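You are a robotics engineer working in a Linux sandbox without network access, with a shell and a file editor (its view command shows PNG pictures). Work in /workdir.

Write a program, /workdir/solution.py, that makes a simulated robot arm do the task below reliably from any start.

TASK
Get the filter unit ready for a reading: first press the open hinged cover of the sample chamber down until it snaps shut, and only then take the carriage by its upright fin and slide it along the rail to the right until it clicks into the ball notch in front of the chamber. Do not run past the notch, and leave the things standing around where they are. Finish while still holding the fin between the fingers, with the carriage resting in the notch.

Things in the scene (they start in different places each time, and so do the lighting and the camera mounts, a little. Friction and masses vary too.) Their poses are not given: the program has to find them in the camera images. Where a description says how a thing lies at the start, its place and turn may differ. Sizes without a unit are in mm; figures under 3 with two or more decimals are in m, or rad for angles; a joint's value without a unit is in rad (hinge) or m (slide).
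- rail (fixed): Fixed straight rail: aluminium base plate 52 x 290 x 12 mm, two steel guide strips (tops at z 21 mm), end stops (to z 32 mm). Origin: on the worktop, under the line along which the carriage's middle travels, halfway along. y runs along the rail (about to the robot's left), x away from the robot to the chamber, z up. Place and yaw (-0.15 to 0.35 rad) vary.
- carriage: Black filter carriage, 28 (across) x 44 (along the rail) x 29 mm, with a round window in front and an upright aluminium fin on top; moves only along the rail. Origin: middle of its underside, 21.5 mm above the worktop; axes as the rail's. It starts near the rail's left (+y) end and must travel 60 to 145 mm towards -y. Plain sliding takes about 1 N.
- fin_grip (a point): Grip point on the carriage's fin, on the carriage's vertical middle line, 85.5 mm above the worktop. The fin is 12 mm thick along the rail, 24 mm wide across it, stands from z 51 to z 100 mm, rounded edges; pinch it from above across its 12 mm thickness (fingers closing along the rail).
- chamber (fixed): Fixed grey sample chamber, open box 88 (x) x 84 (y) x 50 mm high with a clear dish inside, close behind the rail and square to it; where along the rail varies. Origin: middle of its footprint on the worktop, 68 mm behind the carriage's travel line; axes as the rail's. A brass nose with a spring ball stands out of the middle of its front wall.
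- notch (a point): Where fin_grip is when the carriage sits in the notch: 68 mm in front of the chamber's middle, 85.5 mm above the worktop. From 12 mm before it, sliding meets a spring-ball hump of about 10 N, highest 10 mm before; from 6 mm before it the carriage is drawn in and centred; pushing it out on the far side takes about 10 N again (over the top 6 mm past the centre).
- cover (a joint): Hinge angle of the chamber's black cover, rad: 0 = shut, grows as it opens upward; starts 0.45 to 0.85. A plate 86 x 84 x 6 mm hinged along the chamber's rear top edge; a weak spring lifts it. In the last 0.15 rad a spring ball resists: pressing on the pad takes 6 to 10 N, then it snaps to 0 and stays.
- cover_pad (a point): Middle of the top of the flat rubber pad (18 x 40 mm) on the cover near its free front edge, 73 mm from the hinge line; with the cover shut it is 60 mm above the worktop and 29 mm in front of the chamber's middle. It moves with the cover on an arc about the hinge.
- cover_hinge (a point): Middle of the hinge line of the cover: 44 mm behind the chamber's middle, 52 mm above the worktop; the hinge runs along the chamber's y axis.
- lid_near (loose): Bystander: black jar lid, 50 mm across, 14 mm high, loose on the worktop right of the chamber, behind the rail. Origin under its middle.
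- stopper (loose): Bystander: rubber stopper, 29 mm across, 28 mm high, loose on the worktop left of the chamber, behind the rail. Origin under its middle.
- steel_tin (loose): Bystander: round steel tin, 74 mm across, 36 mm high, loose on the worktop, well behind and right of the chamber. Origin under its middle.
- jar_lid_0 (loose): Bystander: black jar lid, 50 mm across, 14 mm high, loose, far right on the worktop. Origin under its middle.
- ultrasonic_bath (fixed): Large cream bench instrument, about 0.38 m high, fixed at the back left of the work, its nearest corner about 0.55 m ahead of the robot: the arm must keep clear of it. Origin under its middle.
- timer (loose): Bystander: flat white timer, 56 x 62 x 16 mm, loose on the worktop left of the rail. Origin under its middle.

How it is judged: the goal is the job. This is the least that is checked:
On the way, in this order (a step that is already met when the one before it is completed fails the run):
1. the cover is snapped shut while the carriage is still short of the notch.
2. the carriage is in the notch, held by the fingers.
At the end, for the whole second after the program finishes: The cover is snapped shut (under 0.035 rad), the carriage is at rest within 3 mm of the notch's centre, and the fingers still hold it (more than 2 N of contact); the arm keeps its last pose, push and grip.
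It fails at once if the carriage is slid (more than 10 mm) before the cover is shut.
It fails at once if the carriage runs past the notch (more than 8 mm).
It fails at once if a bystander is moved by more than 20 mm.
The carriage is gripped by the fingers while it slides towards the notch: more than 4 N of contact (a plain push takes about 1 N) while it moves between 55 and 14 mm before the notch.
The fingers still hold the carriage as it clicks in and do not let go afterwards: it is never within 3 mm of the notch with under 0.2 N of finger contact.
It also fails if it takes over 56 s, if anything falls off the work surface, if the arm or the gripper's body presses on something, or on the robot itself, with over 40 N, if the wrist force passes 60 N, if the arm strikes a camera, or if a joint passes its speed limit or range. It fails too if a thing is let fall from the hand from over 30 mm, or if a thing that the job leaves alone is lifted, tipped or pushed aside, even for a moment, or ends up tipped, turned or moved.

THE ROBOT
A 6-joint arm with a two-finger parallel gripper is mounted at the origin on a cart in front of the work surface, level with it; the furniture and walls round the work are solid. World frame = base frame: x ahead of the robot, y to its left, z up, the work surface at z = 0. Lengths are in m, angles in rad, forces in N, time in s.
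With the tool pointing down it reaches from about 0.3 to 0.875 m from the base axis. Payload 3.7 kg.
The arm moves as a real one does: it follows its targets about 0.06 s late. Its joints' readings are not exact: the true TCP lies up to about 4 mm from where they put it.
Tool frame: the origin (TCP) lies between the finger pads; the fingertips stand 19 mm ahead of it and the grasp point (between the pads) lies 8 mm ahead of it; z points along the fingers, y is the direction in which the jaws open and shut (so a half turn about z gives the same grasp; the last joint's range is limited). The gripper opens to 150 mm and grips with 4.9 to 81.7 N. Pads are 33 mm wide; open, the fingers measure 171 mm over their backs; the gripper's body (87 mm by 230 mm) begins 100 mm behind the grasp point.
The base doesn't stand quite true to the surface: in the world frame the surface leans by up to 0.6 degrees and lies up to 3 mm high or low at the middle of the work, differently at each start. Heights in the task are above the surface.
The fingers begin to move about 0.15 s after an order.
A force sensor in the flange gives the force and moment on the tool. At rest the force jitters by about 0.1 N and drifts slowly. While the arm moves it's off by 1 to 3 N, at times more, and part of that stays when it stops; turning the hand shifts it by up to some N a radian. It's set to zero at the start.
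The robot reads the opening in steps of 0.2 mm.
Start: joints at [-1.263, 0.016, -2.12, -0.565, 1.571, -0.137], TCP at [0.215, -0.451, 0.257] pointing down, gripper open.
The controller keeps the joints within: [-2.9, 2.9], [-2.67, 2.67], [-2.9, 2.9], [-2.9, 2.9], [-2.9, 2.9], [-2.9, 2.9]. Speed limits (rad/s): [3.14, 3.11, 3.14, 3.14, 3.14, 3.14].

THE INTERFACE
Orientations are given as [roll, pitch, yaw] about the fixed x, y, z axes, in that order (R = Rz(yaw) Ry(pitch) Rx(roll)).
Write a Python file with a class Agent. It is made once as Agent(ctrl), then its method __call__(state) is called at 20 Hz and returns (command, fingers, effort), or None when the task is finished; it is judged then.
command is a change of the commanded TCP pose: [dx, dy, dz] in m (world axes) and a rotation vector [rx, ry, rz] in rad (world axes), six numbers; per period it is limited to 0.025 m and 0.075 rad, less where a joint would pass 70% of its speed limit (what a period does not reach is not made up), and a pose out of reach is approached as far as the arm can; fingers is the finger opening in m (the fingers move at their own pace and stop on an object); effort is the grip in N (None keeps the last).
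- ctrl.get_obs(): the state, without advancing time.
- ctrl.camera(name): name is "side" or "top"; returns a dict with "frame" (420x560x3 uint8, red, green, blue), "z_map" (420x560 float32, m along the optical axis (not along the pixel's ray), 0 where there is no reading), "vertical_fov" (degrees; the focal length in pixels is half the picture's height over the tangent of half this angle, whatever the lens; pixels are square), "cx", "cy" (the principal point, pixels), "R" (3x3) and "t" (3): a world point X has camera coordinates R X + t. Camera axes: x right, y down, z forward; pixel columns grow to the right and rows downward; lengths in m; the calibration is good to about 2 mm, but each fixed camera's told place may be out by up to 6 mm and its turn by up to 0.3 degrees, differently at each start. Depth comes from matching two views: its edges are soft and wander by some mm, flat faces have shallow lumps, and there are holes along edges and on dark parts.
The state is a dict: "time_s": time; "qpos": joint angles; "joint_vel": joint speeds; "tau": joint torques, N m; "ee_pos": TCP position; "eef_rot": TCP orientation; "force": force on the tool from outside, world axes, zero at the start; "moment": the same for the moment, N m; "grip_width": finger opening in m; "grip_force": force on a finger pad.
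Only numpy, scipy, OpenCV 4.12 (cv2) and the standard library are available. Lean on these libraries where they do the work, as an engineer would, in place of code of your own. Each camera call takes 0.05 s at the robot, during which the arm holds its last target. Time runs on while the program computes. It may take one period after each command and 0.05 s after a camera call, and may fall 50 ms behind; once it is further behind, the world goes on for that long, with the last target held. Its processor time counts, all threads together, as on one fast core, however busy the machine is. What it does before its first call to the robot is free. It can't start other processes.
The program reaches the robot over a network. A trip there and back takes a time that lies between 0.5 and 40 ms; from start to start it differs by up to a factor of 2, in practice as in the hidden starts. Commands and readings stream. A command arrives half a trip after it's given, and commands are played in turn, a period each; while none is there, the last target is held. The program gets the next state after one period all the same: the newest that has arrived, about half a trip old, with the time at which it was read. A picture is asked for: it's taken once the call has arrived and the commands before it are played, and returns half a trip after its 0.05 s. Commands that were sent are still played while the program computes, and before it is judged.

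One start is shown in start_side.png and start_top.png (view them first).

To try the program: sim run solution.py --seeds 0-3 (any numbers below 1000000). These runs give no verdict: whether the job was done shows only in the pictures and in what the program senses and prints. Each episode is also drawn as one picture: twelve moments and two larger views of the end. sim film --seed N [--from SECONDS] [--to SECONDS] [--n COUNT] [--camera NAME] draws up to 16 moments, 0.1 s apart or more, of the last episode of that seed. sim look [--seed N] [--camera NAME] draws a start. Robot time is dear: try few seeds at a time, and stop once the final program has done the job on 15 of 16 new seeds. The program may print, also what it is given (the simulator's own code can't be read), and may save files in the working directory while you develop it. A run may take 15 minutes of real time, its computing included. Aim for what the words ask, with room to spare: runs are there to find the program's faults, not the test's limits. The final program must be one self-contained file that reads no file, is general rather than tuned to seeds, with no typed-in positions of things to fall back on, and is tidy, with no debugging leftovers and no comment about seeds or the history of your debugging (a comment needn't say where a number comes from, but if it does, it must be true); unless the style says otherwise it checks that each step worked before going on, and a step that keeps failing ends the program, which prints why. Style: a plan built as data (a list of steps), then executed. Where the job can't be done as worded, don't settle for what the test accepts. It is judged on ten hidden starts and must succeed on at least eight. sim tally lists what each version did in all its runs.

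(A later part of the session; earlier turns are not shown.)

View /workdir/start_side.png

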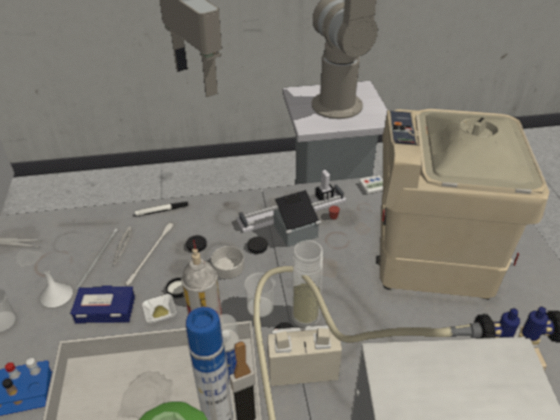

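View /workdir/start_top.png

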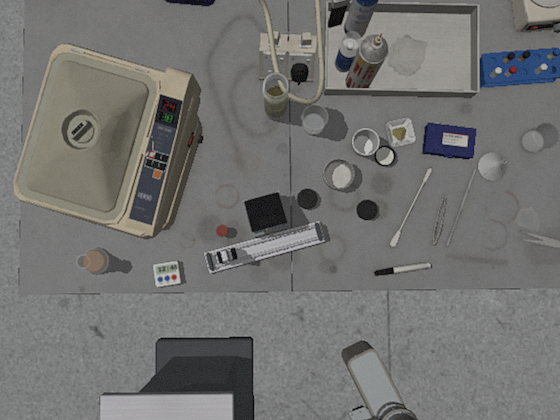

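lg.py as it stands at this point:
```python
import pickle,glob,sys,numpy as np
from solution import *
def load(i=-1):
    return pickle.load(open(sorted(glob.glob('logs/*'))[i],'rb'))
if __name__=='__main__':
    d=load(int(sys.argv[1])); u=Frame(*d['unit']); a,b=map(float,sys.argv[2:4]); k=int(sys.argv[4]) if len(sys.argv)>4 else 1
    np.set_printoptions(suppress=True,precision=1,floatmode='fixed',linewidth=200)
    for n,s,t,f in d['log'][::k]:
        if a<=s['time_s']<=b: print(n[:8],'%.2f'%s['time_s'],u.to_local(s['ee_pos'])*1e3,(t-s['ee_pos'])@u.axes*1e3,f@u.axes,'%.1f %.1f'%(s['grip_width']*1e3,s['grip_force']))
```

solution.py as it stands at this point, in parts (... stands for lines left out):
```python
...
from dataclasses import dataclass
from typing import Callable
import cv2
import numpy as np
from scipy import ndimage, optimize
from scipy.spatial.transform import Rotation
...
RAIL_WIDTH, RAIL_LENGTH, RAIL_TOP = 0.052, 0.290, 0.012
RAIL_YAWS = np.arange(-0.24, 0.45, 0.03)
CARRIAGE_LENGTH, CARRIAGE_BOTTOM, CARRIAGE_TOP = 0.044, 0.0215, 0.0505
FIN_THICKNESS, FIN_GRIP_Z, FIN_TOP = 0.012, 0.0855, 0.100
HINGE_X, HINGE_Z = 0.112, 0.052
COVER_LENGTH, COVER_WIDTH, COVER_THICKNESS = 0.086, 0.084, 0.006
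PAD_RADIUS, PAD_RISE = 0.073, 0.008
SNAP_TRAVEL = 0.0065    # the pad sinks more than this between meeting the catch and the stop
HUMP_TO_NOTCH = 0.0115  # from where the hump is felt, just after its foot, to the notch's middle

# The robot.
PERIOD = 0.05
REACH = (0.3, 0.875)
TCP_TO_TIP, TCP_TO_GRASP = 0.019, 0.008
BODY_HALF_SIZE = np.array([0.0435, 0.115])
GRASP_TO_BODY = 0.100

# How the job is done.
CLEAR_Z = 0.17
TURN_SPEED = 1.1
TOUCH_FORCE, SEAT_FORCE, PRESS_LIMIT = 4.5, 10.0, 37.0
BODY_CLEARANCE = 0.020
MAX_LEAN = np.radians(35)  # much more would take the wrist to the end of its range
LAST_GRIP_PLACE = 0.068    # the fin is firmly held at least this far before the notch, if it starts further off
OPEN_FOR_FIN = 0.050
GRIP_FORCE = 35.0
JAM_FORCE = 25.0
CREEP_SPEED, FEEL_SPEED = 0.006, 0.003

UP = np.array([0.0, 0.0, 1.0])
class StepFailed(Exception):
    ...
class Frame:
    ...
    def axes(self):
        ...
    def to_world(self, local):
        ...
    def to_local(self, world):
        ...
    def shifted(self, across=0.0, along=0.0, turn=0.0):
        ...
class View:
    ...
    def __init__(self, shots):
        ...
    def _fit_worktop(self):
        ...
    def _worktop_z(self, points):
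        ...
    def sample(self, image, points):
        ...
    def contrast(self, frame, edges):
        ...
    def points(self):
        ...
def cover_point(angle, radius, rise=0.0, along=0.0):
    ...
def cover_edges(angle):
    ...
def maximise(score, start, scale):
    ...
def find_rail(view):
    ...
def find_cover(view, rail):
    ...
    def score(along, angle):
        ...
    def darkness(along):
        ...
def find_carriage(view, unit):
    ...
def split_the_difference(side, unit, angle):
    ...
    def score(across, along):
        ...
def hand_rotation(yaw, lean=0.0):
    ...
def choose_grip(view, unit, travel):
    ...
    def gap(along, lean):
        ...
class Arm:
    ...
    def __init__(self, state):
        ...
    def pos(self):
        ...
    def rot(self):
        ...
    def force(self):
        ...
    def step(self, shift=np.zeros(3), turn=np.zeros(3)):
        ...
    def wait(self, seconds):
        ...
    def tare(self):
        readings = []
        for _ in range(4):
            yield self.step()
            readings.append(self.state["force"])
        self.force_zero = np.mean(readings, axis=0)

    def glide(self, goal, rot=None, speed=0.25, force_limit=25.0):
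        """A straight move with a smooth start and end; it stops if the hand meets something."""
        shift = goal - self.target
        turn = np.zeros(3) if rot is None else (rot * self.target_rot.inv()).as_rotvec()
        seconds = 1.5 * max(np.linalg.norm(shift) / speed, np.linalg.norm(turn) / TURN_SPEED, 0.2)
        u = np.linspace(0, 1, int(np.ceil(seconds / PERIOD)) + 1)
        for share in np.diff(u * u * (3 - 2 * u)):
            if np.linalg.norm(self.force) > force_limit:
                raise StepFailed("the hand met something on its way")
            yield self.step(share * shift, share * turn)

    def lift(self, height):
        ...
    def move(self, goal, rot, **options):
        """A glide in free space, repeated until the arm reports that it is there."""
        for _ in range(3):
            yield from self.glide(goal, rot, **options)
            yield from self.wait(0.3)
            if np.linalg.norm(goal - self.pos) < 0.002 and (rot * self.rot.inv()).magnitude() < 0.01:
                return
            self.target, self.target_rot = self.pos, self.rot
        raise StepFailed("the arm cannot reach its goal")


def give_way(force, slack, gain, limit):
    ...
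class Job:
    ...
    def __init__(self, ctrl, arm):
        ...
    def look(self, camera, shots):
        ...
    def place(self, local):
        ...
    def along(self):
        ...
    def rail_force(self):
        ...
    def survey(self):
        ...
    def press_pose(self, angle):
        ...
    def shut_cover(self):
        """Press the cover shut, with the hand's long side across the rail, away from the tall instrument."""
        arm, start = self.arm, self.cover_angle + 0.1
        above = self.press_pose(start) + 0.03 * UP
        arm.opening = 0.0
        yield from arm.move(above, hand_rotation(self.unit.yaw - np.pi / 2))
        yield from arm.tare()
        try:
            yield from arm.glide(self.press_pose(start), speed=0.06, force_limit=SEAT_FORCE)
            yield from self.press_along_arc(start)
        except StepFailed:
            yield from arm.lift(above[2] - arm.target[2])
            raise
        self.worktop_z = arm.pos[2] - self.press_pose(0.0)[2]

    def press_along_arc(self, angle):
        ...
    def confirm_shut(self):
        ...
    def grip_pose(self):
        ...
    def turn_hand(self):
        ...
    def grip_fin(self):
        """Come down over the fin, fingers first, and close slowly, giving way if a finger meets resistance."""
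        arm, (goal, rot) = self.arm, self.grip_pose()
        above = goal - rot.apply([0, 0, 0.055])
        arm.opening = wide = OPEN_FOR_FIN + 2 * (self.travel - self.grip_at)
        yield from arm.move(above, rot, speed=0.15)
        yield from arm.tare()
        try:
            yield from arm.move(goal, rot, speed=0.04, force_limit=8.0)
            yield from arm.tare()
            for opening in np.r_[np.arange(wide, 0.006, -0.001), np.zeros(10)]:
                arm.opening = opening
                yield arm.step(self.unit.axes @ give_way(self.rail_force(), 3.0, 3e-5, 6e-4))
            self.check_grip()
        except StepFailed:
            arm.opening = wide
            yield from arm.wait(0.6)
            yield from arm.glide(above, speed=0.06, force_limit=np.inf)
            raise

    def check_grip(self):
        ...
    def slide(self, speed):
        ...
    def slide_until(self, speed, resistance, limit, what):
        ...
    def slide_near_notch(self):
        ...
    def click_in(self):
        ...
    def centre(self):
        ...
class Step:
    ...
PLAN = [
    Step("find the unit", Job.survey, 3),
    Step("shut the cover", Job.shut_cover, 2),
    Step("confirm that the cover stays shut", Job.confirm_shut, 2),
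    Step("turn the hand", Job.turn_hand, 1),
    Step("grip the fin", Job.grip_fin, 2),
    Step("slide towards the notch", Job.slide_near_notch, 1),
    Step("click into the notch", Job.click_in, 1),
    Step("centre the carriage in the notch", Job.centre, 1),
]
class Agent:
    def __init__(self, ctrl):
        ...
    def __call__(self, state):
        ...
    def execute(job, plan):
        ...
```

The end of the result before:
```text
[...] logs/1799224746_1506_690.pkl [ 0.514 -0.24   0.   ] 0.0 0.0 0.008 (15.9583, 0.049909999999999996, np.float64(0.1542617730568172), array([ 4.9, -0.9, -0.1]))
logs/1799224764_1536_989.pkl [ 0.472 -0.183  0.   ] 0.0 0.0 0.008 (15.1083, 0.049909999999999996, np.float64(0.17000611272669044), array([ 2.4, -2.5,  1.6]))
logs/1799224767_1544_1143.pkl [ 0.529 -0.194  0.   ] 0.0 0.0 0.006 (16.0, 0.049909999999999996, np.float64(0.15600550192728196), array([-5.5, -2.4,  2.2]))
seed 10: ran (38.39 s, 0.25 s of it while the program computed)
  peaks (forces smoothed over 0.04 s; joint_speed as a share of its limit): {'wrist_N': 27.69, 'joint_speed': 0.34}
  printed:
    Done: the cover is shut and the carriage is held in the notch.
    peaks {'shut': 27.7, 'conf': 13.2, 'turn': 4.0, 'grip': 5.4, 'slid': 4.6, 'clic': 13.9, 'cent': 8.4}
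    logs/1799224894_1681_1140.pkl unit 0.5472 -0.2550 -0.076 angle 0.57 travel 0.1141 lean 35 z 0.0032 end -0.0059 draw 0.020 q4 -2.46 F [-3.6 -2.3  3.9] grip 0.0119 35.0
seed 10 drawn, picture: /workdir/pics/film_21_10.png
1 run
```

```bash
cd /workdir; n=$(ls logs | grep -n 1354_858 | cut -d: -f1); python3 lg.py $((n-1)) 10.5 16 3; sim film --seed 10 --from 17 --to 27 --n 4 --camera top
```

```text
turn the 10.74 [  0.1 -40.1 170.0] [-0.1  0.1  0.2] [1.0 0.0 0.4] 0.4 0.0
turn the 10.89 [  0.1 -40.1 170.0] [-0.1  0.1  0.3] [0.8 0.2 0.5] 16.9 0.0
turn the 11.04 [ -0.0 -40.1 169.9] [0.0 0.1 0.7] [0.2 0.4 0.4] 41.7 0.0
turn the 11.19 [ -0.2 -40.0 169.7] [ 0.2 -0.0  1.2] [-1.8  1.5 -0.3] 45.8 0.0
turn the 11.34 [ -0.3 -39.8 169.5] [ 0.3 -0.2  1.8] [-2.6  1.9 -0.3] 46.0 0.0
turn the 11.49 [ -0.5 -39.7 169.8] [ 0.5 -0.3  2.0] [-3.9  2.1 -1.2] 46.0 0.0
turn the 11.64 [ -0.6 -39.5 170.0] [ 0.6 -0.5  2.2] [-5.1  1.1  1.6] 46.0 0.0
turn the 11.79 [ -0.7 -39.5 170.4] [ 0.7 -0.5  2.2] [-6.5  1.3 -0.2] 46.0 0.0
turn the 11.94 [ -0.7 -39.5 170.8] [ 0.7 -0.5  2.2] [-7.0  1.2 -0.1] 46.0 0.0
turn the 12.09 [ -0.6 -39.4 171.2] [ 0.6 -0.6  2.2] [-8.5  0.9 -0.0] 46.0 0.0
turn the 12.24 [ -0.6 -39.4 171.6] [ 0.6 -0.6  2.1] [-10.3   0.4  -0.1] 46.0 0.0
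turn the 12.39 [ -0.6 -39.4 171.9] [ 0.6 -0.6  2.1] [-11.6  -0.6  -0.6] 46.0 0.0
turn the 12.54 [ -0.6 -39.3 172.2] [ 0.6 -0.7  2.0] [-11.5  -1.0   0.1] 46.0 0.0
turn the 12.69 [ -0.6 -39.3 172.3] [ 0.6 -0.7  1.9] [-12.1  -2.0  -0.3] 46.0 0.0
turn the 12.84 [ -0.2 -39.6 173.3] [ 0.2 -0.4  0.9] [-11.9  -1.7   0.1] 46.0 0.0
turn the 12.99 [  0.1 -39.7 174.1] [-0.1 -0.3  0.1] [-11.7  -2.2   0.1] 46.0 0.0
grip the 13.14 [  0.1 -39.5 174.4] [-0.1 11.1 -2.6] [-11.5  -3.4   0.4] 46.0 0.0
grip the 13.29 [  0.2 -24.8 171.5] [-0.2 24.6 -5.7] [-11.7  -3.4  -0.4] 46.0 0.0
grip the 13.44 [ -0.4   7.3 164.3] [ 0.4 27.4 -5.8] [-13.0  -1.4   0.9] 46.0 0.0
grip the 13.59 [ -0.4  43.1 156.9] [ 0.4 23.2 -5.0] [-11.6  -1.9  -0.8] 46.0 0.0
grip the 13.74 [ -0.6  73.1 150.5] [ 0.6 11.4 -2.5] [-12.6  -1.2   0.4] 46.0 0.0
grip the 13.89 [ -0.2  87.0 147.8] [ 0.2 -1.1 -0.1] [-12.2  -0.7  -0.2] 46.0 0.0
grip the 14.04 [ -0.1  86.5 148.0] [ 0.1 -0.6 -0.2] [-12.4  -1.5   0.2] 46.0 0.0
grip the 14.19 [ -0.0  85.8 148.2] [ 0.0  0.1 -0.5] [-12.2  -1.9   0.2] 46.0 0.0
grip the 14.34 [  0.0  85.7 148.3] [-0.0  0.2 -0.8] [-0.2 -0.1 -0.0] 46.0 0.0
grip the 14.49 [  0.5  85.5 148.4] [-0.5  0.4 -3.9] [0.1 0.1 0.1] 46.0 0.0
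grip the 14.64 [  1.0  85.3 145.1] [-1.0  0.6 -6.3] [ 0.3 -0.6 -0.2] 46.0 0.0
grip the 14.79 [  0.3  85.6 137.8] [-0.3  0.3 -6.5] [ 0.4 -0.3  0.6] 46.0 0.0
grip the 14.94 [  0.1  85.6 129.5] [-0.1  0.3 -6.8] [-0.0 -0.6  0.2] 46.0 0.0
grip the 15.09 [ -0.0  85.6 120.9] [ 0.0  0.3 -6.6] [-0.4  0.3  0.7] 46.0 0.0
grip the 15.24 [ -0.1  85.6 112.4] [ 0.1  0.2 -5.8] [ 0.8  0.4 -0.0] 46.0 0.0
grip the 15.39 [ -0.1  85.7 105.2] [ 0.1  0.2 -4.3] [ 0.5 -0.7  0.3] 46.0 0.0
grip the 15.54 [ -0.1  85.7 100.0] [ 0.1  0.2 -2.1] [ 0.1 -0.6  0.1] 46.0 0.0
grip the 15.69 [-0.1 85.7 97.8] [ 0.1  0.2 -0.1] [ 0.7 -0.1 -0.2] 46.0 0.0
grip the 15.84 [-0.0 85.6 97.8] [ 0.0  0.3 -0.1] [0.8 0.2 0.0] 46.0 0.0
grip the 15.99 [-0.0 85.6 97.8] [ 0.0  0.2 -0.1] [0.6 0.0 0.3] 46.0 0.0
picture: /workdir/pics/part_2_10.png
```

```bash
cd /workdir; python3 - <<'E'
s=open('solution.py').read()
s=s.replace('''        u = np.linspace(0, 1, int''','''        force_limit += FORCE_ERROR_PER_RAD * np.linalg.norm(turn)
        u = np.linspace(0, 1, int''')
s=s.replace("speed=0.25, force_limit=25.0","speed=0.25, force_limit=20.0")
s=s.replace('''repeated until the arm reports that it is there."""''','''repeated until the arm reports that it is there; zeroes the force."""''')
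s=s.replace('''            yield from self.wait(0.3)
            if np.linalg''','''            yield from self.wait(0.3)
            yield from self.tare()
            if np.linalg''')
s=s.replace("np.pi / 2))\n        yield from arm.tare()\n","np.pi / 2))\n")
s=s.replace("speed=0.15)\n        yield from arm.tare()\n","speed=0.15)\n")
s=s.replace("force_limit=8.0)\n            yield from arm.tare()\n","force_limit=8.0)\n")
s=s.replace("GRASP_TO_BODY = 0.100\n","GRASP_TO_BODY = 0.100\nFORCE_ERROR_PER_RAD = 10.0  # allowance for the sensor's shift when the hand turns\n")
s=s.replace("LAST_GRIP_PLACE = 0.068    # the fin is firmly held at least this far before the notch, if it starts further off","LAST_GRIP_PLACE = 0.068    # the closing fingers never draw the fin nearer to the notch than this")
open('solution.py','w').write(s)
E
cat solution.py
```

View /workdir/pics/part_2_10.png

```text
"""Shut the sample chamber's cover, then slide the filter carriage into its notch.

The cameras place the unit to within some millimetres; the wrist's force sensor
finds the cover's stop and the middle of the notch. Units: m, rad, N, s.
"""
from dataclasses import dataclass
from typing import Callable

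import cv2
import numpy as np
from scipy import ndimage, optimize
from scipy.spatial.transform import Rotation

cv2.setNumThreads(1)

# The unit, in rail axes, measured from the worktop under the notch.
RAIL_WIDTH, RAIL_LENGTH, RAIL_TOP = 0.052, 0.290, 0.012
RAIL_YAWS = np.arange(-0.24, 0.45, 0.03)
CARRIAGE_LENGTH, CARRIAGE_BOTTOM, CARRIAGE_TOP = 0.044, 0.0215, 0.0505
FIN_THICKNESS, FIN_GRIP_Z, FIN_TOP = 0.012, 0.0855, 0.100
HINGE_X, HINGE_Z = 0.112, 0.052
COVER_LENGTH, COVER_WIDTH, COVER_THICKNESS = 0.086, 0.084, 0.006
PAD_RADIUS, PAD_RISE = 0.073, 0.008
SNAP_TRAVEL = 0.0065    # the pad sinks more than this between meeting the catch and the stop
HUMP_TO_NOTCH = 0.0115  # from where the hump is felt, just after its foot, to the notch's middle

# The robot.
PERIOD = 0.05
REACH = (0.3, 0.875)
TCP_TO_TIP, TCP_TO_GRASP = 0.019, 0.008
BODY_HALF_SIZE = np.array([0.0435, 0.115])
GRASP_TO_BODY = 0.100
FORCE_ERROR_PER_RAD = 10.0  # allowance for the sensor's shift when the hand turns

# How the job is done.
CLEAR_Z = 0.17
TURN_SPEED = 1.1
TOUCH_FORCE, SEAT_FORCE, PRESS_LIMIT = 4.5, 10.0, 37.0
BODY_CLEARANCE = 0.020
MAX_LEAN = np.radians(35)  # much more would take the wrist to the end of its range
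LAST_GRIP_PLACE = 0.068    # the closing fingers never draw the fin nearer to the notch than this
OPEN_FOR_FIN = 0.050
GRIP_FORCE = 35.0
JAM_FORCE = 25.0
CREEP_SPEED, FEEL_SPEED = 0.006, 0.003

UP = np.array([0.0, 0.0, 1.0])


class StepFailed(Exception):
    """A step did not have the effect it should have had."""


# ---------------------------------------------------------------- perception

@dataclass
class Frame:
    """Rail axes with their origin at a place on the worktop."""
    x: float
    y: float
    yaw: float

    @property
    def axes(self):
        return Rotation.from_euler("z", self.yaw).as_matrix()

    def to_world(self, local):
        return np.asarray(local) @ self.axes.T + [self.x, self.y, 0.0]

    def to_local(self, world):
        return (np.asarray(world) - [self.x, self.y, 0.0]) @ self.axes

    def shifted(self, across=0.0, along=0.0, turn=0.0):
        x, y, _ = self.to_world([across, along, 0.0])
        return Frame(x, y, self.yaw + turn)


class View:
    """Several pictures of one camera, averaged. Heights are above the worktop it sees."""

    def __init__(self, shots):
        first = shots[0]
        self.rot, self.shift = np.asarray(first["R"]), np.asarray(first["t"])
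        self.eye = -self.rot.T @ self.shift
        self.centre = np.array([first["cx"], first["cy"]])
        self.grey = np.mean([cv2.cvtColor(s["frame"], cv2.COLOR_RGB2GRAY) for s in shots], axis=0)
        rows, cols = self.grey.shape
        self.focal = rows / 2 / np.tan(np.radians(first["vertical_fov"]) / 2)

        depths = np.array([s["z_map"] for s in shots])
        readings = (depths > 0).sum(axis=0)
        depth = np.where(readings > 0, depths.sum(axis=0) / np.maximum(readings, 1), np.nan)
        pixels = np.dstack(np.meshgrid(np.arange(cols), np.arange(rows)))
        rays = np.dstack([(pixels - self.centre) / self.focal, np.ones((rows, cols))])
        self.cloud = (rays * depth[..., None] - self.shift) @ self.rot
        self.plane = self._fit_worktop()
        self.cloud[..., 2] -= self._worktop_z(self.cloud)

    def _fit_worktop(self):
        points = self.cloud[::3, ::3].reshape(-1, 3)
        points = points[(np.abs(points[:, 2]) < 0.025) & (np.hypot(*points[:, :2].T) < REACH[1])
                        & (points[:, 0] > REACH[0])]
        if len(points) < 200:
            raise StepFailed("the worktop is not in view")
        design = np.c_[points[:, :2], np.ones(len(points))]
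        return optimize.least_squares(lambda p: design @ p - points[:, 2], np.zeros(3),
                                      loss="cauchy", f_scale=0.002).x

    def _worktop_z(self, points):
        return points[..., :2] @ self.plane[:2] + self.plane[2]

    def sample(self, image, points):
        """Values of a picture-sized image at the places where the points appear."""
        seen = (points + self._worktop_z(points)[..., None] * UP) @ self.rot.T + self.shift
        pixels = seen[..., :2] / seen[..., 2:] * self.focal + self.centre
        return ndimage.map_coordinates(image, [pixels[..., 1], pixels[..., 0]], order=1, mode="nearest")

    def contrast(self, frame, edges):
        """Mean rise in brightness over edges, each (start, end, direction of the rise)."""
        offsets = np.array([0.001, 0.002, 0.003])[:, None, None]
        rises = []
        for start, end, direction in edges:
            line, step = np.linspace(start, end, 40), offsets * direction
            bright, dark = self.sample(self.grey, frame.to_world([line + step, line - step]))
            rises.append(np.mean(bright - dark))
        return np.mean(rises)

    def points(self):
        return self.cloud[np.isfinite(self.cloud[..., 2])]


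def cover_point(angle, radius, rise=0.0, along=0.0):
    """A point of the cover: radius from the hinge, rise above the plate's underside."""
    c, s = np.cos(angle), np.sin(angle)
    return np.array([HINGE_X - radius * c + rise * s, along, HINGE_Z + radius * s + rise * c])


def cover_edges(angle):
    """The black cover's two sides and its free edge."""
    half, rise = COVER_WIDTH / 2, COVER_THICKNESS / 2
    edges = [(cover_point(angle, 0.01, rise, side * half), cover_point(angle, 0.08, rise, side * half),
              [0, side, 0]) for side in (-1, 1)]
    return edges + [(cover_point(angle, COVER_LENGTH, 0, -0.9 * half),
                     cover_point(angle, COVER_LENGTH, 0, 0.9 * half), [-1, 0, 0])]


def maximise(score, start, scale):
    """Local maximum of score, sought from start in steps of about scale."""
    simplex = np.vstack([np.zeros(len(scale)), np.eye(len(scale))])
    best = optimize.minimize(lambda u: -score(*(start + u * np.array(scale))), simplex[0], method="Nelder-Mead",
                             options={"initial_simplex": simplex, "xatol": 0.03, "fatol": 0.03})
    return start + best.x * np.array(scale)


def find_rail(view):
    """The rail's frame: a low, bright bar is matched on a map, then its long edges are fitted."""
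    cell = 0.003
    xs, ys = np.arange(REACH[0], REACH[1], cell), np.arange(-REACH[1], REACH[1], cell)
    grid = np.dstack([*np.meshgrid(xs, ys, indexing="ij"), np.full((len(xs), len(ys)), RAIL_TOP)])
    grey = view.sample(view.grey, grid)
    height = view.sample(np.nan_to_num(view.cloud[..., 2]), grid)
    worktop_grey = np.median(grey[np.abs(height) < 0.004])
    bright = np.clip((grey / worktop_grey - 1) / 0.4, 0, 1)
    low = np.clip(height / RAIL_TOP, 0, 1) * (height < 0.04)
    evidence = (bright + low).astype(np.float32)

    half_rows, half_cols = 28, 58
    across, along = np.mgrid[-half_rows:half_rows + 1, -half_cols:half_cols + 1] * cell
    matches = []
    for yaw in RAIL_YAWS:
        bar = ((np.abs(across * np.cos(yaw) + along * np.sin(yaw)) < RAIL_WIDTH / 2)
               & (np.abs(along * np.cos(yaw) - across * np.sin(yaw)) < RAIL_LENGTH / 2))
        template = (bar / bar.sum() - ~bar / (~bar).sum()).astype(np.float32)
        _, score, _, (col, row) = cv2.minMaxLoc(cv2.filter2D(evidence, -1, template))
        matches.append((score, xs[row], ys[col], yaw))
    score, *pose = max(matches)
    if score < 0.6:
        raise StepFailed("no rail is in view")

    rough, end = Frame(*pose), 0.45 * RAIL_LENGTH
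    edges = [([side * RAIL_WIDTH / 2, -end, RAIL_TOP], [side * RAIL_WIDTH / 2, end, RAIL_TOP], [-side, 0, 0])
             for side in (-1, 1)]
    shift, turn = maximise(lambda d, a: view.contrast(rough.shifted(d, 0, a), edges), [0, 0], [0.002, 0.015])
    return rough.shifted(shift, 0, turn)


def find_cover(view, rail):
    """The frame under the notch and the cover's angle, from the black cover's outline."""
    def score(along, angle):
        return view.contrast(rail.shifted(along=along), cover_edges(angle))

    def darkness(along):
        patch = [cover_point(0.65, r, along=along + y) for r in (0.02, 0.04, 0.06)
                 for y in np.linspace(-COVER_WIDTH / 2, COVER_WIDTH / 2, 29)]
        return -view.sample(view.grey, rail.to_world(patch)).mean()

    along = max(np.arange(-RAIL_LENGTH / 2, RAIL_LENGTH / 2, 0.002), key=darkness)
    angle = max(np.arange(0.0, 1.05, 0.03), key=lambda a: score(along, a))
    along, angle = maximise(score, [along, angle], [0.002, 0.03])
    if score(along, angle) < 15:
        raise StepFailed("no cover is in view behind the rail")
    return rail.shifted(along=along), angle


def find_carriage(view, unit):
    """The carriage's distance from the notch: the tallest thing on the rail, then its black ends."""
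    points = unit.to_local(view.points())
    tall = points[(np.abs(points[:, 0]) < 0.014) & (points[:, 1] > 0.03) & (points[:, 1] < 0.18)
                  & (points[:, 2] > 0.045) & (points[:, 2] < FIN_TOP + 0.02)]
    if len(tall) < 15:
        raise StepFailed("no carriage is in view on the rail")
    rough = np.median(tall[:, 1])

    edges = []
    for side in (-1, 1):
        end_face_seen = side * (unit.to_local(view.eye)[1] - rough) > CARRIAGE_LENGTH / 2
        y, z = side * CARRIAGE_LENGTH / 2, CARRIAGE_BOTTOM if end_face_seen else CARRIAGE_TOP
        edges.append(([-0.01, y, z], [0.01, y, z], [0, side, 0]))
    return max(rough + np.arange(-0.007, 0.007, 0.00025), key=lambda s: view.contrast(unit.shifted(along=s), edges))


def split_the_difference(side, unit, angle):
    """The frame halfway to where the side camera sees the cover: the two cameras err independently."""
    rear = [cover_point(angle, 0.002, COVER_THICKNESS / 2, y * COVER_WIDTH) for y in (-0.3, 0.3)]
    edges = cover_edges(angle) + [(*rear, [1, 0, 0])]

    def score(across, along):
        return side.contrast(unit.shifted(across, along), edges)

    steps = np.arange(-0.018, 0.0181, 0.003)
    rough = max(((a, b) for a in steps for b in steps), key=lambda shift: score(*shift))
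    shift = maximise(score, rough, [0.0015, 0.0015])
    if score(*shift) < 10 or np.abs(shift).max() > 0.022:
        return unit
    return unit.shifted(*shift / 2)


def hand_rotation(yaw, lean=0.0):
    """Fingers down, jaws along the y axis of a frame with this yaw, wrist leaning towards its -x."""
    return Rotation.from_euler("xyz", [np.pi, -lean, yaw])


def choose_grip(view, unit, travel):
    """Place along the rail and lean of the hand that keep the gripper's body clear of tall things.

    The hand leans towards the robot no more than it must. If that is not enough it also stands
    a little to the right of the fin, which the closing fingers then draw to their middle.
    """
    points = view.points()
    near = np.hypot(*(points - unit.to_world([0, travel, 0]))[:, :2].T) < 0.2
    tall = points[near & (points[:, 2] > 0.14)]
    rays = (tall - view.eye) / (view.eye[2] - tall[:, 2:])
    solid = np.vstack([tall + drop * rays for drop in np.arange(0, 0.15, 0.015)])  # with what they hide

    def gap(along, lean):
        local = hand_rotation(unit.yaw, lean).inv().apply(solid - unit.to_world([0, along, FIN_GRIP_Z]))
        outside = np.c_[np.abs(local[:, :2]) - BODY_HALF_SIZE, local[:, 2] + GRASP_TO_BODY]
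        gaps = np.linalg.norm(np.maximum(outside, 0), axis=1)
        return np.partition(gaps, 5)[5] if len(gaps) > 5 else np.inf  # a few stray points are no obstacle

    options = [(travel, lean) for lean in np.linspace(0, MAX_LEAN, 8)]
    options += [(travel - draw, MAX_LEAN) for draw in np.arange(0.005, 0.036, 0.005)
                if travel - draw > LAST_GRIP_PLACE]
    for option in options:
        if gap(*option) > BODY_CLEARANCE:
            return option
    if gap(*options[-1]) < 0.003:
        raise StepFailed("there is no room for the hand above the fin")
    return options[-1]


# -------------------------------------------------------------------- motion

class Arm:
    """Keeps the commanded pose. Its moves are generators that yield one command a period."""

    def __init__(self, state):
        self.state = state
        self.target = np.array(state["ee_pos"], float)
        self.target_rot = self.rot
        self.opening, self.effort = state["grip_width"], GRIP_FORCE
        self.force_zero = np.zeros(3)

    @property
    def pos(self):
        return np.array(self.state["ee_pos"], float)

    @property
    def rot(self):
        return Rotation.from_euler("xyz", self.state["eef_rot"])

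    @property
    def force(self):
        return self.state["force"] - self.force_zero

    def step(self, shift=np.zeros(3), turn=np.zeros(3)):
        self.target = self.target + shift
        self.target_rot = Rotation.from_rotvec(turn) * self.target_rot
        return np.r_[shift, turn], self.opening, self.effort

    def wait(self, seconds):
        for _ in range(round(seconds / PERIOD)):
            yield self.step()

    def tare(self):
        readings = []
        for _ in range(4):
            yield self.step()
            readings.append(self.state["force"])
        self.force_zero = np.mean(readings, axis=0)

    def glide(self, goal, rot=None, speed=0.25, force_limit=20.0):
        """A straight move with a smooth start and end; it stops if the hand meets something."""
        shift = goal - self.target
        turn = np.zeros(3) if rot is None else (rot * self.target_rot.inv()).as_rotvec()
        seconds = 1.5 * max(np.linalg.norm(shift) / speed, np.linalg.norm(turn) / TURN_SPEED, 0.2)
        force_limit += FORCE_ERROR_PER_RAD * np.linalg.norm(turn)
        u = np.linspace(0, 1, int(np.ceil(seconds / PERIOD)) + 1)
        for share in np.diff(u * u * (3 - 2 * u)):
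            if np.linalg.norm(self.force) > force_limit:
                raise StepFailed("the hand met something on its way")
            yield self.step(share * shift, share * turn)

    def lift(self, height):
        """Rise out of a contact, whatever its force."""
        yield from self.glide(self.target + height * UP, speed=0.06, force_limit=np.inf)
        yield from self.wait(0.2)

    def move(self, goal, rot, **options):
        """A glide in free space, repeated until the arm reports that it is there; zeroes the force."""
        for _ in range(3):
            yield from self.glide(goal, rot, **options)
            yield from self.wait(0.3)
            yield from self.tare()
            if np.linalg.norm(goal - self.pos) < 0.002 and (rot * self.rot.inv()).magnitude() < 0.01:
                return
            self.target, self.target_rot = self.pos, self.rot
        raise StepFailed("the arm cannot reach its goal")


def give_way(force, slack, gain, limit):
    """The shift for one period that yields to the part of a force beyond slack."""
    return np.clip(gain * (force - np.clip(force, -slack, slack)), -limit, limit)


# ---------------------------------------------------------------------- task

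class Job:
    """The steps of the task, and what they have found out."""

    def __init__(self, ctrl, arm):
        self.ctrl, self.arm = ctrl, arm
        self.unit = None        # rail axes, on the worktop under the notch
        self.cover_angle = None
        self.travel = None      # from the carriage to the notch
        self.grip_at = None     # place of the hand along the rail when it takes the fin
        self.lean = None
        self.worktop_z = 0.0    # as the arm feels it
        self.drag = None        # force reading along the rail in plain sliding
        self.far_side = None    # place along the rail where the notch's far side was felt

    def look(self, camera, shots):
        return View([self.ctrl.camera(camera) for _ in range(shots)])

    def place(self, local):
        return self.unit.to_world(local) + self.worktop_z * UP

    def along(self):
        return self.unit.to_local(self.arm.pos)[1]

    def rail_force(self):
        return self.arm.force @ self.unit.axes

    def survey(self):
        yield from self.arm.wait(0.1)
        top = self.look("top", 5)
        unit, self.cover_angle = find_cover(top, find_rail(top))
        self.travel = find_carriage(top, unit)
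        if not 0.05 < self.travel < 0.16:
            raise StepFailed(f"the carriage seems to be {1000 * self.travel:.0f} mm from the notch")
        self.grip_at, self.lean = choose_grip(top, unit, self.travel)
        self.unit = split_the_difference(self.look("side", 3), unit, self.cover_angle)

    def press_pose(self, angle):
        """The TCP with the front edge of the shut fingertips on the pad."""
        tip = cover_point(angle, PAD_RADIUS, PAD_RISE) + [0.008 * np.sin(angle), 0, 0]
        return self.place(tip + TCP_TO_TIP * UP)

    def shut_cover(self):
        """Press the cover shut, with the hand's long side across the rail, away from the tall instrument."""
        arm, start = self.arm, self.cover_angle + 0.1
        above = self.press_pose(start) + 0.03 * UP
        arm.opening = 0.0
        yield from arm.move(above, hand_rotation(self.unit.yaw - np.pi / 2))
        try:
            yield from arm.glide(self.press_pose(start), speed=0.06, force_limit=SEAT_FORCE)
            yield from self.press_along_arc(start)
        except StepFailed:
            yield from arm.lift(above[2] - arm.target[2])
            raise
        self.worktop_z = arm.pos[2] - self.press_pose(0.0)[2]

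    def press_along_arc(self, angle):
        """Follow the pad through the catch to the stop, yielding sideways so that the rubber does not bind."""
        arm, catch_z, sunk, released = self.arm, None, 0.0, False
        while np.linalg.norm(arm.force) < PRESS_LIMIT and not (released and arm.force[2] > SEAT_FORCE):
            if angle < -0.25:
                raise StepFailed("the fingers did not find the cover")
            if catch_z is None and angle < 0.4 and arm.force[2] > TOUCH_FORCE:
                catch_z = arm.pos[2]
            if catch_z is not None:
                sunk = catch_z - arm.pos[2]
                released = released or (sunk > SNAP_TRAVEL and arm.force[2] < TOUCH_FORCE)
            free_speed = np.interp(angle, [0.25, 0.42], [0.008, 0.04])
            speed = np.interp(arm.force[2], [3.0, 6.0], [free_speed, 0.005])
            lower = angle - speed * PERIOD / PAD_RADIUS
            sideways = give_way(arm.force, 1.5, 2e-5, 3e-4) * [1, 1, 0]
            yield arm.step(self.press_pose(lower) - self.press_pose(angle) + sideways)
            angle = lower
        if sunk < SNAP_TRAVEL:
            raise StepFailed(f"the cover did not snap under {PRESS_LIMIT:.0f} N")

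    def confirm_shut(self):
        """Let go, then touch the pad again: it must still be down at the stop."""
        arm, stop = self.arm, self.press_pose(0.0)[2]
        yield from arm.lift(stop + 0.012 - arm.target[2])
        yield from arm.tare()
        while arm.force[2] < TOUCH_FORCE and arm.pos[2] > stop - 0.004:
            yield arm.step(-0.007 * PERIOD * UP)
        error = arm.pos[2] - stop
        yield from arm.lift(0.02)
        if abs(error) > 0.003:
            raise StepFailed(f"the pad is {1000 * error:+.0f} mm from where it was pressed to")

    def grip_pose(self):
        rot = hand_rotation(self.unit.yaw, self.lean)
        return self.place([0.0, self.grip_at, FIN_GRIP_Z]) - rot.apply([0, 0, TCP_TO_GRASP]), rot

    def turn_hand(self):
        """Turn the jaws along the rail while the hand is right of the chamber, far from the tall instrument."""
        spot = self.place([0.0, -0.04, CLEAR_Z])
        yield from self.arm.glide(spot)
        self.arm.opening = OPEN_FOR_FIN
        yield from self.arm.move(spot, self.grip_pose()[1])

    def grip_fin(self):
        """Come down over the fin, fingers first, and close slowly, giving way if a finger meets resistance."""
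        arm, (goal, rot) = self.arm, self.grip_pose()
        above = goal - rot.apply([0, 0, 0.055])
        arm.opening = wide = OPEN_FOR_FIN + 2 * (self.travel - self.grip_at)
        yield from arm.move(above, rot, speed=0.15)
        try:
            yield from arm.move(goal, rot, speed=0.04, force_limit=8.0)
            for opening in np.r_[np.arange(wide, 0.006, -0.001), np.zeros(10)]:
                arm.opening = opening
                yield arm.step(self.unit.axes @ give_way(self.rail_force(), 3.0, 3e-5, 6e-4))
            self.check_grip()
        except StepFailed:
            arm.opening = wide
            yield from arm.wait(0.6)
            yield from arm.glide(above, speed=0.06, force_limit=np.inf)
            raise

    def check_grip(self):
        width, force = self.arm.state["grip_width"], self.arm.state["grip_force"]
        if abs(width - FIN_THICKNESS) > 0.004 or force < GRIP_FORCE / 3:
            raise StepFailed(f"the fin is not held (opening {1000 * width:.1f} mm, {force:.1f} N)")

    def slide(self, speed):
        """One period's travel to the right, yielding across the rail and vertically."""
        self.check_grip()
        force = self.rail_force()
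        if abs(force[1]) > JAM_FORCE:
            raise StepFailed("the carriage is jammed")
        shift = give_way(force, 2.5, 2e-5, 2e-4)
        shift[1] = -speed * PERIOD
        return self.arm.step(self.unit.axes @ shift)

    def slide_until(self, speed, resistance, limit, what):
        """Slide until the carriage resists this much more than in plain sliding; return the place."""
        way = np.sign(speed)
        while way * (self.rail_force()[1] - self.drag) < resistance:
            if way * (limit - self.along()) > 0:
                raise StepFailed(f"{what} was not felt")
            yield self.slide(speed)
        return self.along()

    def slide_near_notch(self):
        """Stop well short of the hump, noting what plain sliding feels like."""
        drags = []
        while self.along() > 0.036:
            yield self.slide(0.025)
            drags.append(self.rail_force()[1])
        for _ in range(10):
            yield self.slide(CREEP_SPEED)
            drags.append(self.rail_force()[1])
        self.drag = np.median(drags[-15:])

    def click_in(self):
        """Climb the hump, then creep on until the notch's far side is felt."""
        hump = yield from self.slide_until(CREEP_SPEED, 4.0, -0.006, "the hump")
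        while self.along() > hump - HUMP_TO_NOTCH + 0.002:
            yield self.slide(CREEP_SPEED)
        limit = hump - HUMP_TO_NOTCH - 0.0025
        self.far_side = yield from self.slide_until(FEEL_SPEED, 4.0, limit, "the notch's far side")

    def centre(self):
        """Feel the notch's near side as well, then rest between the two."""
        near_side = yield from self.slide_until(-FEEL_SPEED, 6.0, self.far_side + 0.0035, "the notch's near side")
        middle = (near_side + self.far_side) / 2
        for _ in range(30):
            yield self.slide(np.clip(3.0 * (self.along() - middle), -FEEL_SPEED, FEEL_SPEED))
        yield from self.arm.wait(0.3)
        self.check_grip()
        if abs(self.along() - middle) > 0.001:
            raise StepFailed("the carriage did not come to rest in the notch")


@dataclass
class Step:
    name: str
    run: Callable
    tries: int


PLAN = [
    Step("find the unit", Job.survey, 3),
    Step("shut the cover", Job.shut_cover, 2),
    Step("confirm that the cover stays shut", Job.confirm_shut, 2),
    Step("turn the hand", Job.turn_hand, 1),
    Step("grip the fin", Job.grip_fin, 2),
    Step("slide towards the notch", Job.slide_near_notch, 1),
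    Step("click into the notch", Job.click_in, 1),
    Step("centre the carriage in the notch", Job.centre, 1),
]


class Agent:
    def __init__(self, ctrl):
        self.arm = Arm(ctrl.get_obs())
        self.commands = self.execute(Job(ctrl, self.arm), PLAN)

    def __call__(self, state):
        self.arm.state = state
        return next(self.commands, None)

    @staticmethod
    def execute(job, plan):
        for step in plan:
            for attempt in range(1, step.tries + 1):
                try:
                    yield from step.run(job)
                    break
                except StepFailed as why:
                    print(f"'{step.name}' failed (try {attempt} of {step.tries}): {why}")
            else:
                print(f"Stopping: could not {step.name}.")
                return
        print("Done: the cover is shut and the carriage is held in the notch.")
```

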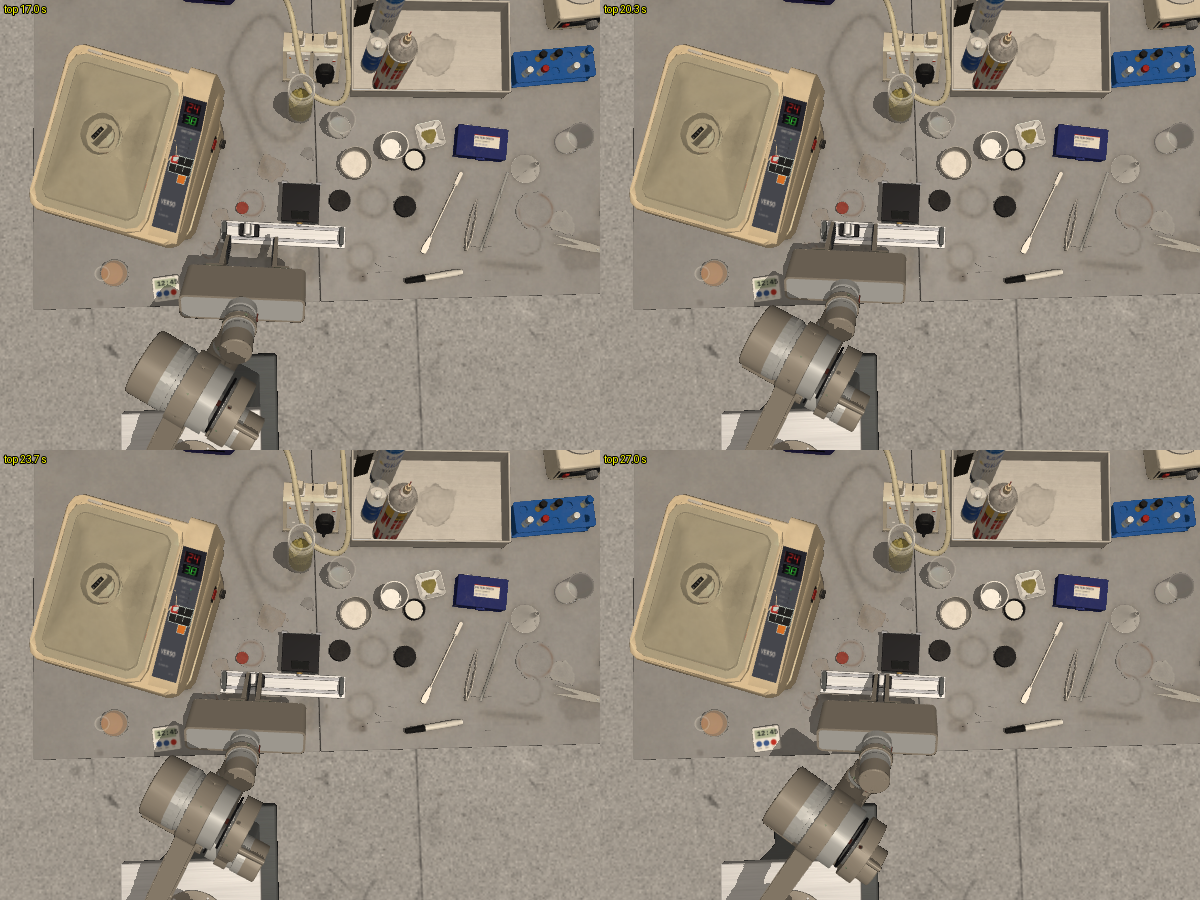

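```bash
cd /workdir; sim run solution.py --seeds 100-107
```

```text
seed 100: ran (34.6 s, 0.25 s of it while the program computed)
  peaks (forces smoothed over 0.04 s; joint_speed as a share of its limit): {'wrist_N': 26.93, 'joint_speed': 0.35}
  printed:
    Done: the cover is shut and the carriage is held in the notch.
seed 101: ran (34.39 s, 0.26 s of it while the program computed)
  peaks (forces smoothed over 0.04 s; joint_speed as a share of its limit): {'wrist_N': 27.45, 'joint_speed': 0.36}
  printed:
    Done: the cover is shut and the carriage is held in the notch.
seed 102: ran (35.7 s, 0.24 s of it while the program computed)
  peaks (forces smoothed over 0.04 s; joint_speed as a share of its limit): {'wrist_N': 25.28, 'joint_speed': 0.35}
  printed:
    Done: the cover is shut and the carriage is held in the notch.
seed 103: ran (38.58 s, 0.3 s of it while the program computed)
  peaks (forces smoothed over 0.04 s; joint_speed as a share of its limit): {'wrist_N': 28.25, 'joint_speed': 0.35}
  printed:
    Done: the cover is shut and the carriage is held in the notch.
seed 104: ran (37.28 s, 0.24 s of it while the program computed)
  peaks (forces smoothed over 0.04 s; joint_speed as a share of its limit): {'wrist_N': 29.12, 'joint_speed': 0.34}
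  printed:
    Done: the cover is shut and the carriage is held in the notch.
seed 105: ran (36.39 s, 0.22 s of it while the program computed)
  peaks (forces smoothed over 0.04 s; joint_speed as a share of its limit): {'wrist_N': 24.87, 'joint_speed': 0.35}
  printed:
    Done: the cover is shut and the carriage is held in the notch.
seed 106: ran (37.6 s, 0.23 s of it while the program computed)
  peaks (forces smoothed over 0.04 s; joint_speed as a share of its limit): {'wrist_N': 26.46, 'joint_speed': 0.35}
  printed:
    Done: the cover is shut and the carriage is held in the notch.
seed 107: ran (36.68 s, 0.23 s of it while the program computed)
  peaks (forces smoothed over 0.04 s; joint_speed as a share of its limit): {'wrist_N': 24.38, 'joint_speed': 0.35}
  printed:
    Done: the cover is shut and the carriage is held in the notch.
seed 100 drawn, picture: /workdir/pics/film_29_100.png
seed 101 drawn, picture: /workdir/pics/film_29_101.png
seed 102 drawn, picture: /workdir/pics/film_29_102.png
seed 103 drawn, picture: /workdir/pics/film_29_103.png
seed 104 drawn, picture: /workdir/pics/film_29_104.png
seed 105 drawn, picture: /workdir/pics/film_29_105.png
seed 106 drawn, picture: /workdir/pics/film_29_106.png
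seed 107 drawn, picture: /workdir/pics/film_29_107.png
8 run
```

```bash
cd /workdir; sim run solution.py --seeds 108-115 | grep -v drawn; python3 - <<'E'
import cv2,glob,numpy as np
T=[]
for s in range(100,116):
    im=cv2.imread(sorted(glob.glob(f'pics/film_*_{s}.png'))[-1])
    t=cv2.resize(im[675+120:675+330,600+170:600+450],None,fx=1.6,fy=1.6,interpolation=cv2.INTER_CUBIC); cv2.putText(t,str(s),(5,18),0,.6,(0,255,255),2); T.append(t)
cv2.imwrite('a.png',np.vstack([np.hstack(T[i:i+4]) for i in range(0,16,4)]))
E
sim tally
```

View /workdir/a.png

```text
seed 108: ran (37.2 s, 0.26 s of it while the program computed)
  peaks (forces smoothed over 0.04 s; joint_speed as a share of its limit): {'wrist_N': 27.7, 'joint_speed': 0.35}
  printed:
    Done: the cover is shut and the carriage is held in the notch.
seed 109: ran (35.59 s, 0.22 s of it while the program computed)
  peaks (forces smoothed over 0.04 s; joint_speed as a share of its limit): {'wrist_N': 26.31, 'joint_speed': 0.35}
  printed:
    Done: the cover is shut and the carriage is held in the notch.
seed 110: ran (33.9 s, 0.23 s of it while the program computed)
  peaks (forces smoothed over 0.04 s; joint_speed as a share of its limit): {'wrist_N': 26.39, 'joint_speed': 0.35}
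  printed:
    Done: the cover is shut and the carriage is held in the notch.
seed 111: ran (35.34 s, 0.23 s of it while the program computed)
  peaks (forces smoothed over 0.04 s; joint_speed as a share of its limit): {'wrist_N': 23.31, 'joint_speed': 0.35}
  printed:
    Done: the cover is shut and the carriage is held in the notch.
seed 112: ran (35.93 s, 0.24 s of it while the program computed)
  peaks (forces smoothed over 0.04 s; joint_speed as a share of its limit): {'wrist_N': 28.18, 'joint_speed': 0.35}
  printed:
    Done: the cover is shut and the carriage is held in the notch.
seed 113: ran (33.32 s, 0.23 s of it while the program computed)
  peaks (forces smoothed over 0.04 s; joint_speed as a share of its limit): {'wrist_N': 27.53, 'joint_speed': 0.35}
  printed:
    Done: the cover is shut and the carriage is held in the notch.
seed 114: ran (35.03 s, 0.26 s of it while the program computed)
  peaks (forces smoothed over 0.04 s; joint_speed as a share of its limit): {'wrist_N': 25.2, 'joint_speed': 0.35}
  printed:
    Done: the cover is shut and the carriage is held in the notch.
seed 115: ran (36.62 s, 0.19 s of it while the program computed)
  peaks (forces smoothed over 0.04 s; joint_speed as a share of its limit): {'wrist_N': 24.69, 'joint_speed': 0.35}
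  printed:
    Done: the cover is shut and the carriage is held in the notch.
8 run
version 1, grab.py: 6 runs, on seeds 0-5; peak wrist force 0 N, highest fall 0 mm, largest shift of a thing to be left alone 0 mm
version 2, dev.py: 1 runs, on seeds 0; peak wrist force 22 N, highest fall 0 mm, largest shift of a thing to be left alone 0 mm
version 3, dev.py: 1 runs, on seeds 0; peak wrist force 21 N, highest fall 0 mm, largest shift of a thing to be left alone 0 mm
version 4, dev.py: 1 runs, on seeds 0; peak wrist force 35 N, highest fall 0 mm, largest shift of a thing to be left alone 0 mm
version 5, dev.py: 3 runs, on seeds 0-2; peak wrist force 29 N, highest fall 0 mm, largest shift of a thing to be left alone 0 mm
version 6, dev.py: 2 runs, on seeds 0-1; peak wrist force 27 N, highest fall 0 mm, largest shift of a thing to be left alone 0 mm
version 7, dev.py: 6 runs, on seeds 10-15; peak wrist force 28 N, highest fall 0 mm, largest shift of a thing to be left alone 0 mm
version 8, dev.py: 1 runs, on seeds 10; peak wrist force 28 N, highest fall 0 mm, largest shift of a thing to be left alone 0 mm
version 9, solution.py as it stands: 16 runs, on seeds 100-115; peak wrist force 29 N, highest fall 0 mm, largest shift of a thing to be left alone 0 mm
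```

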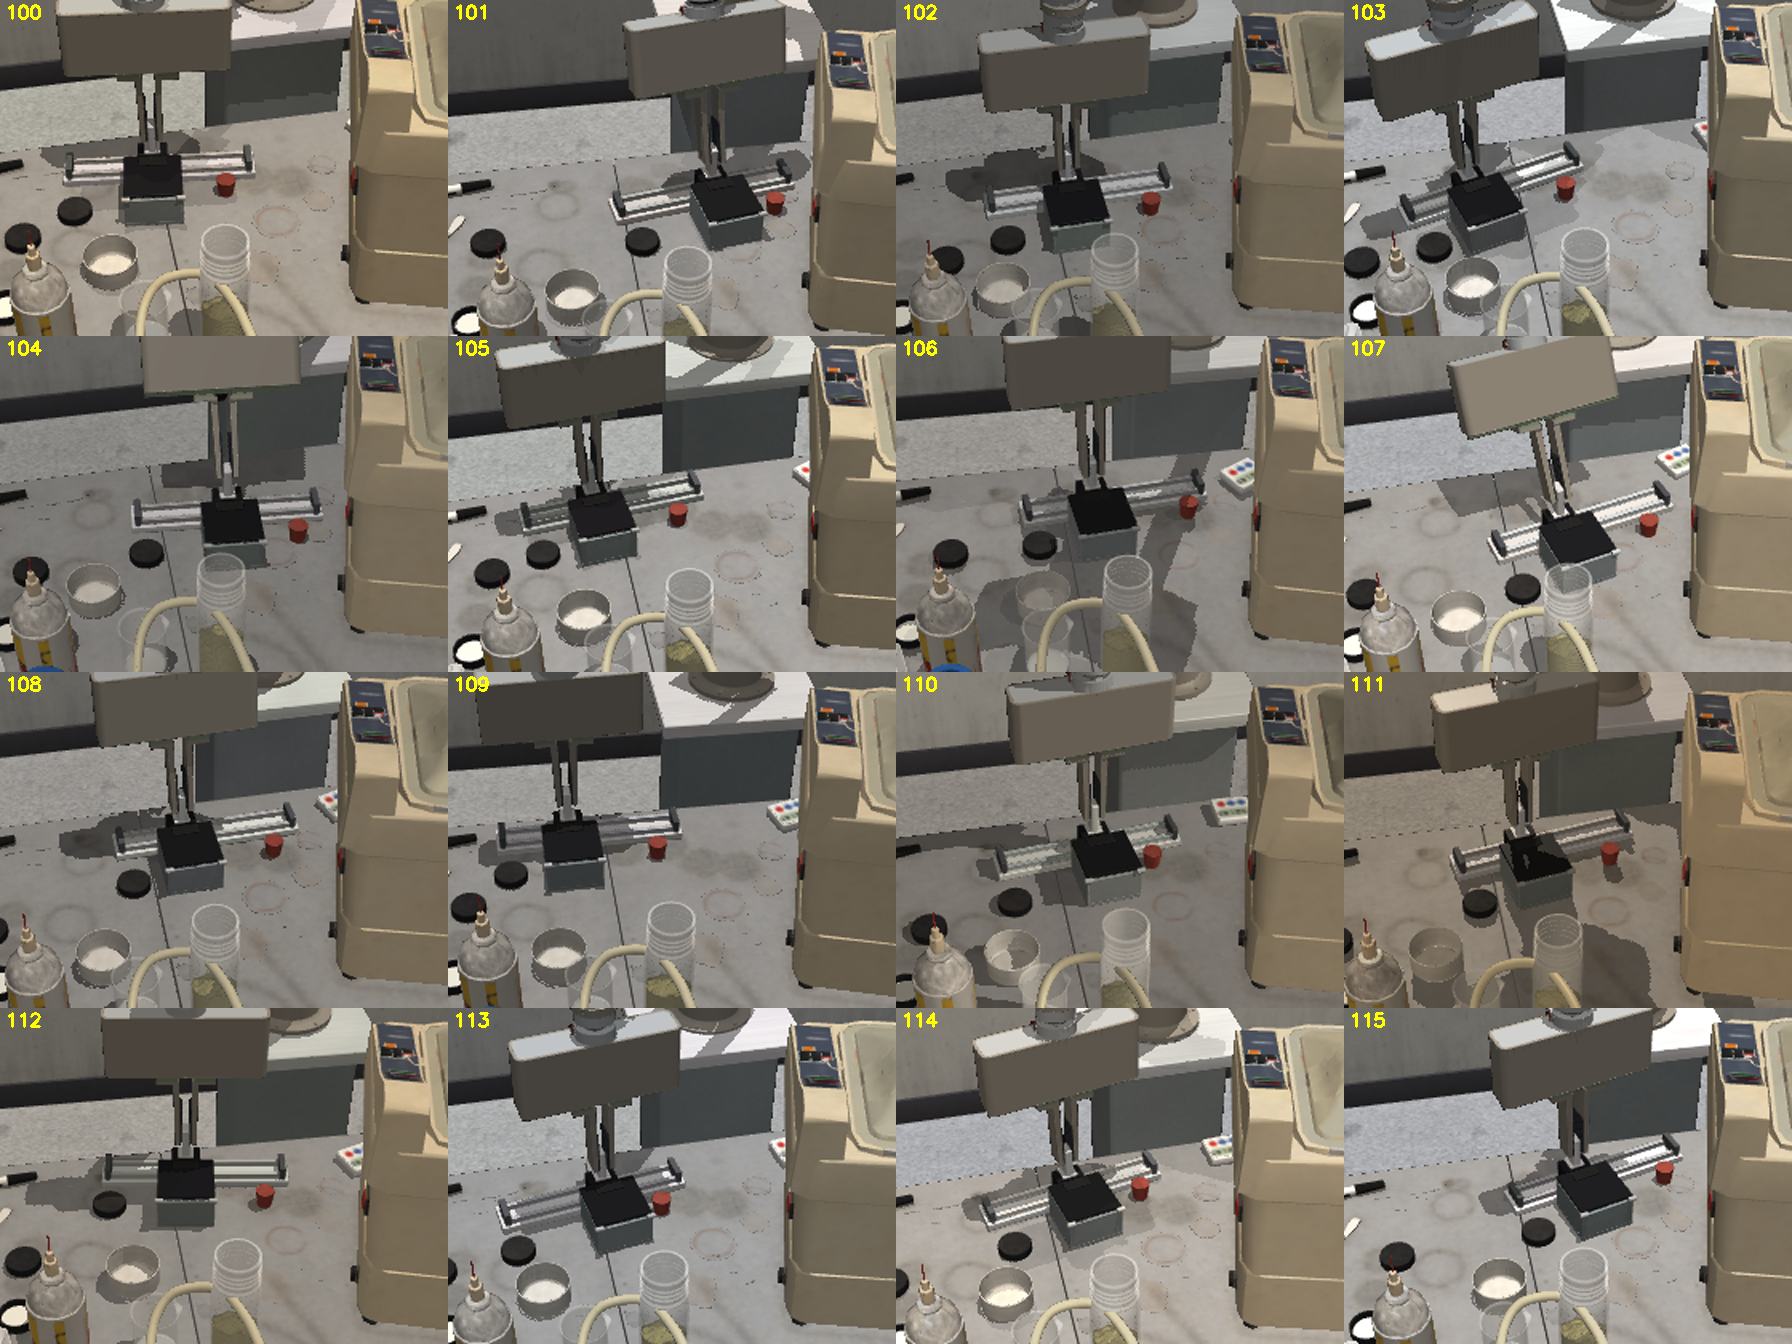

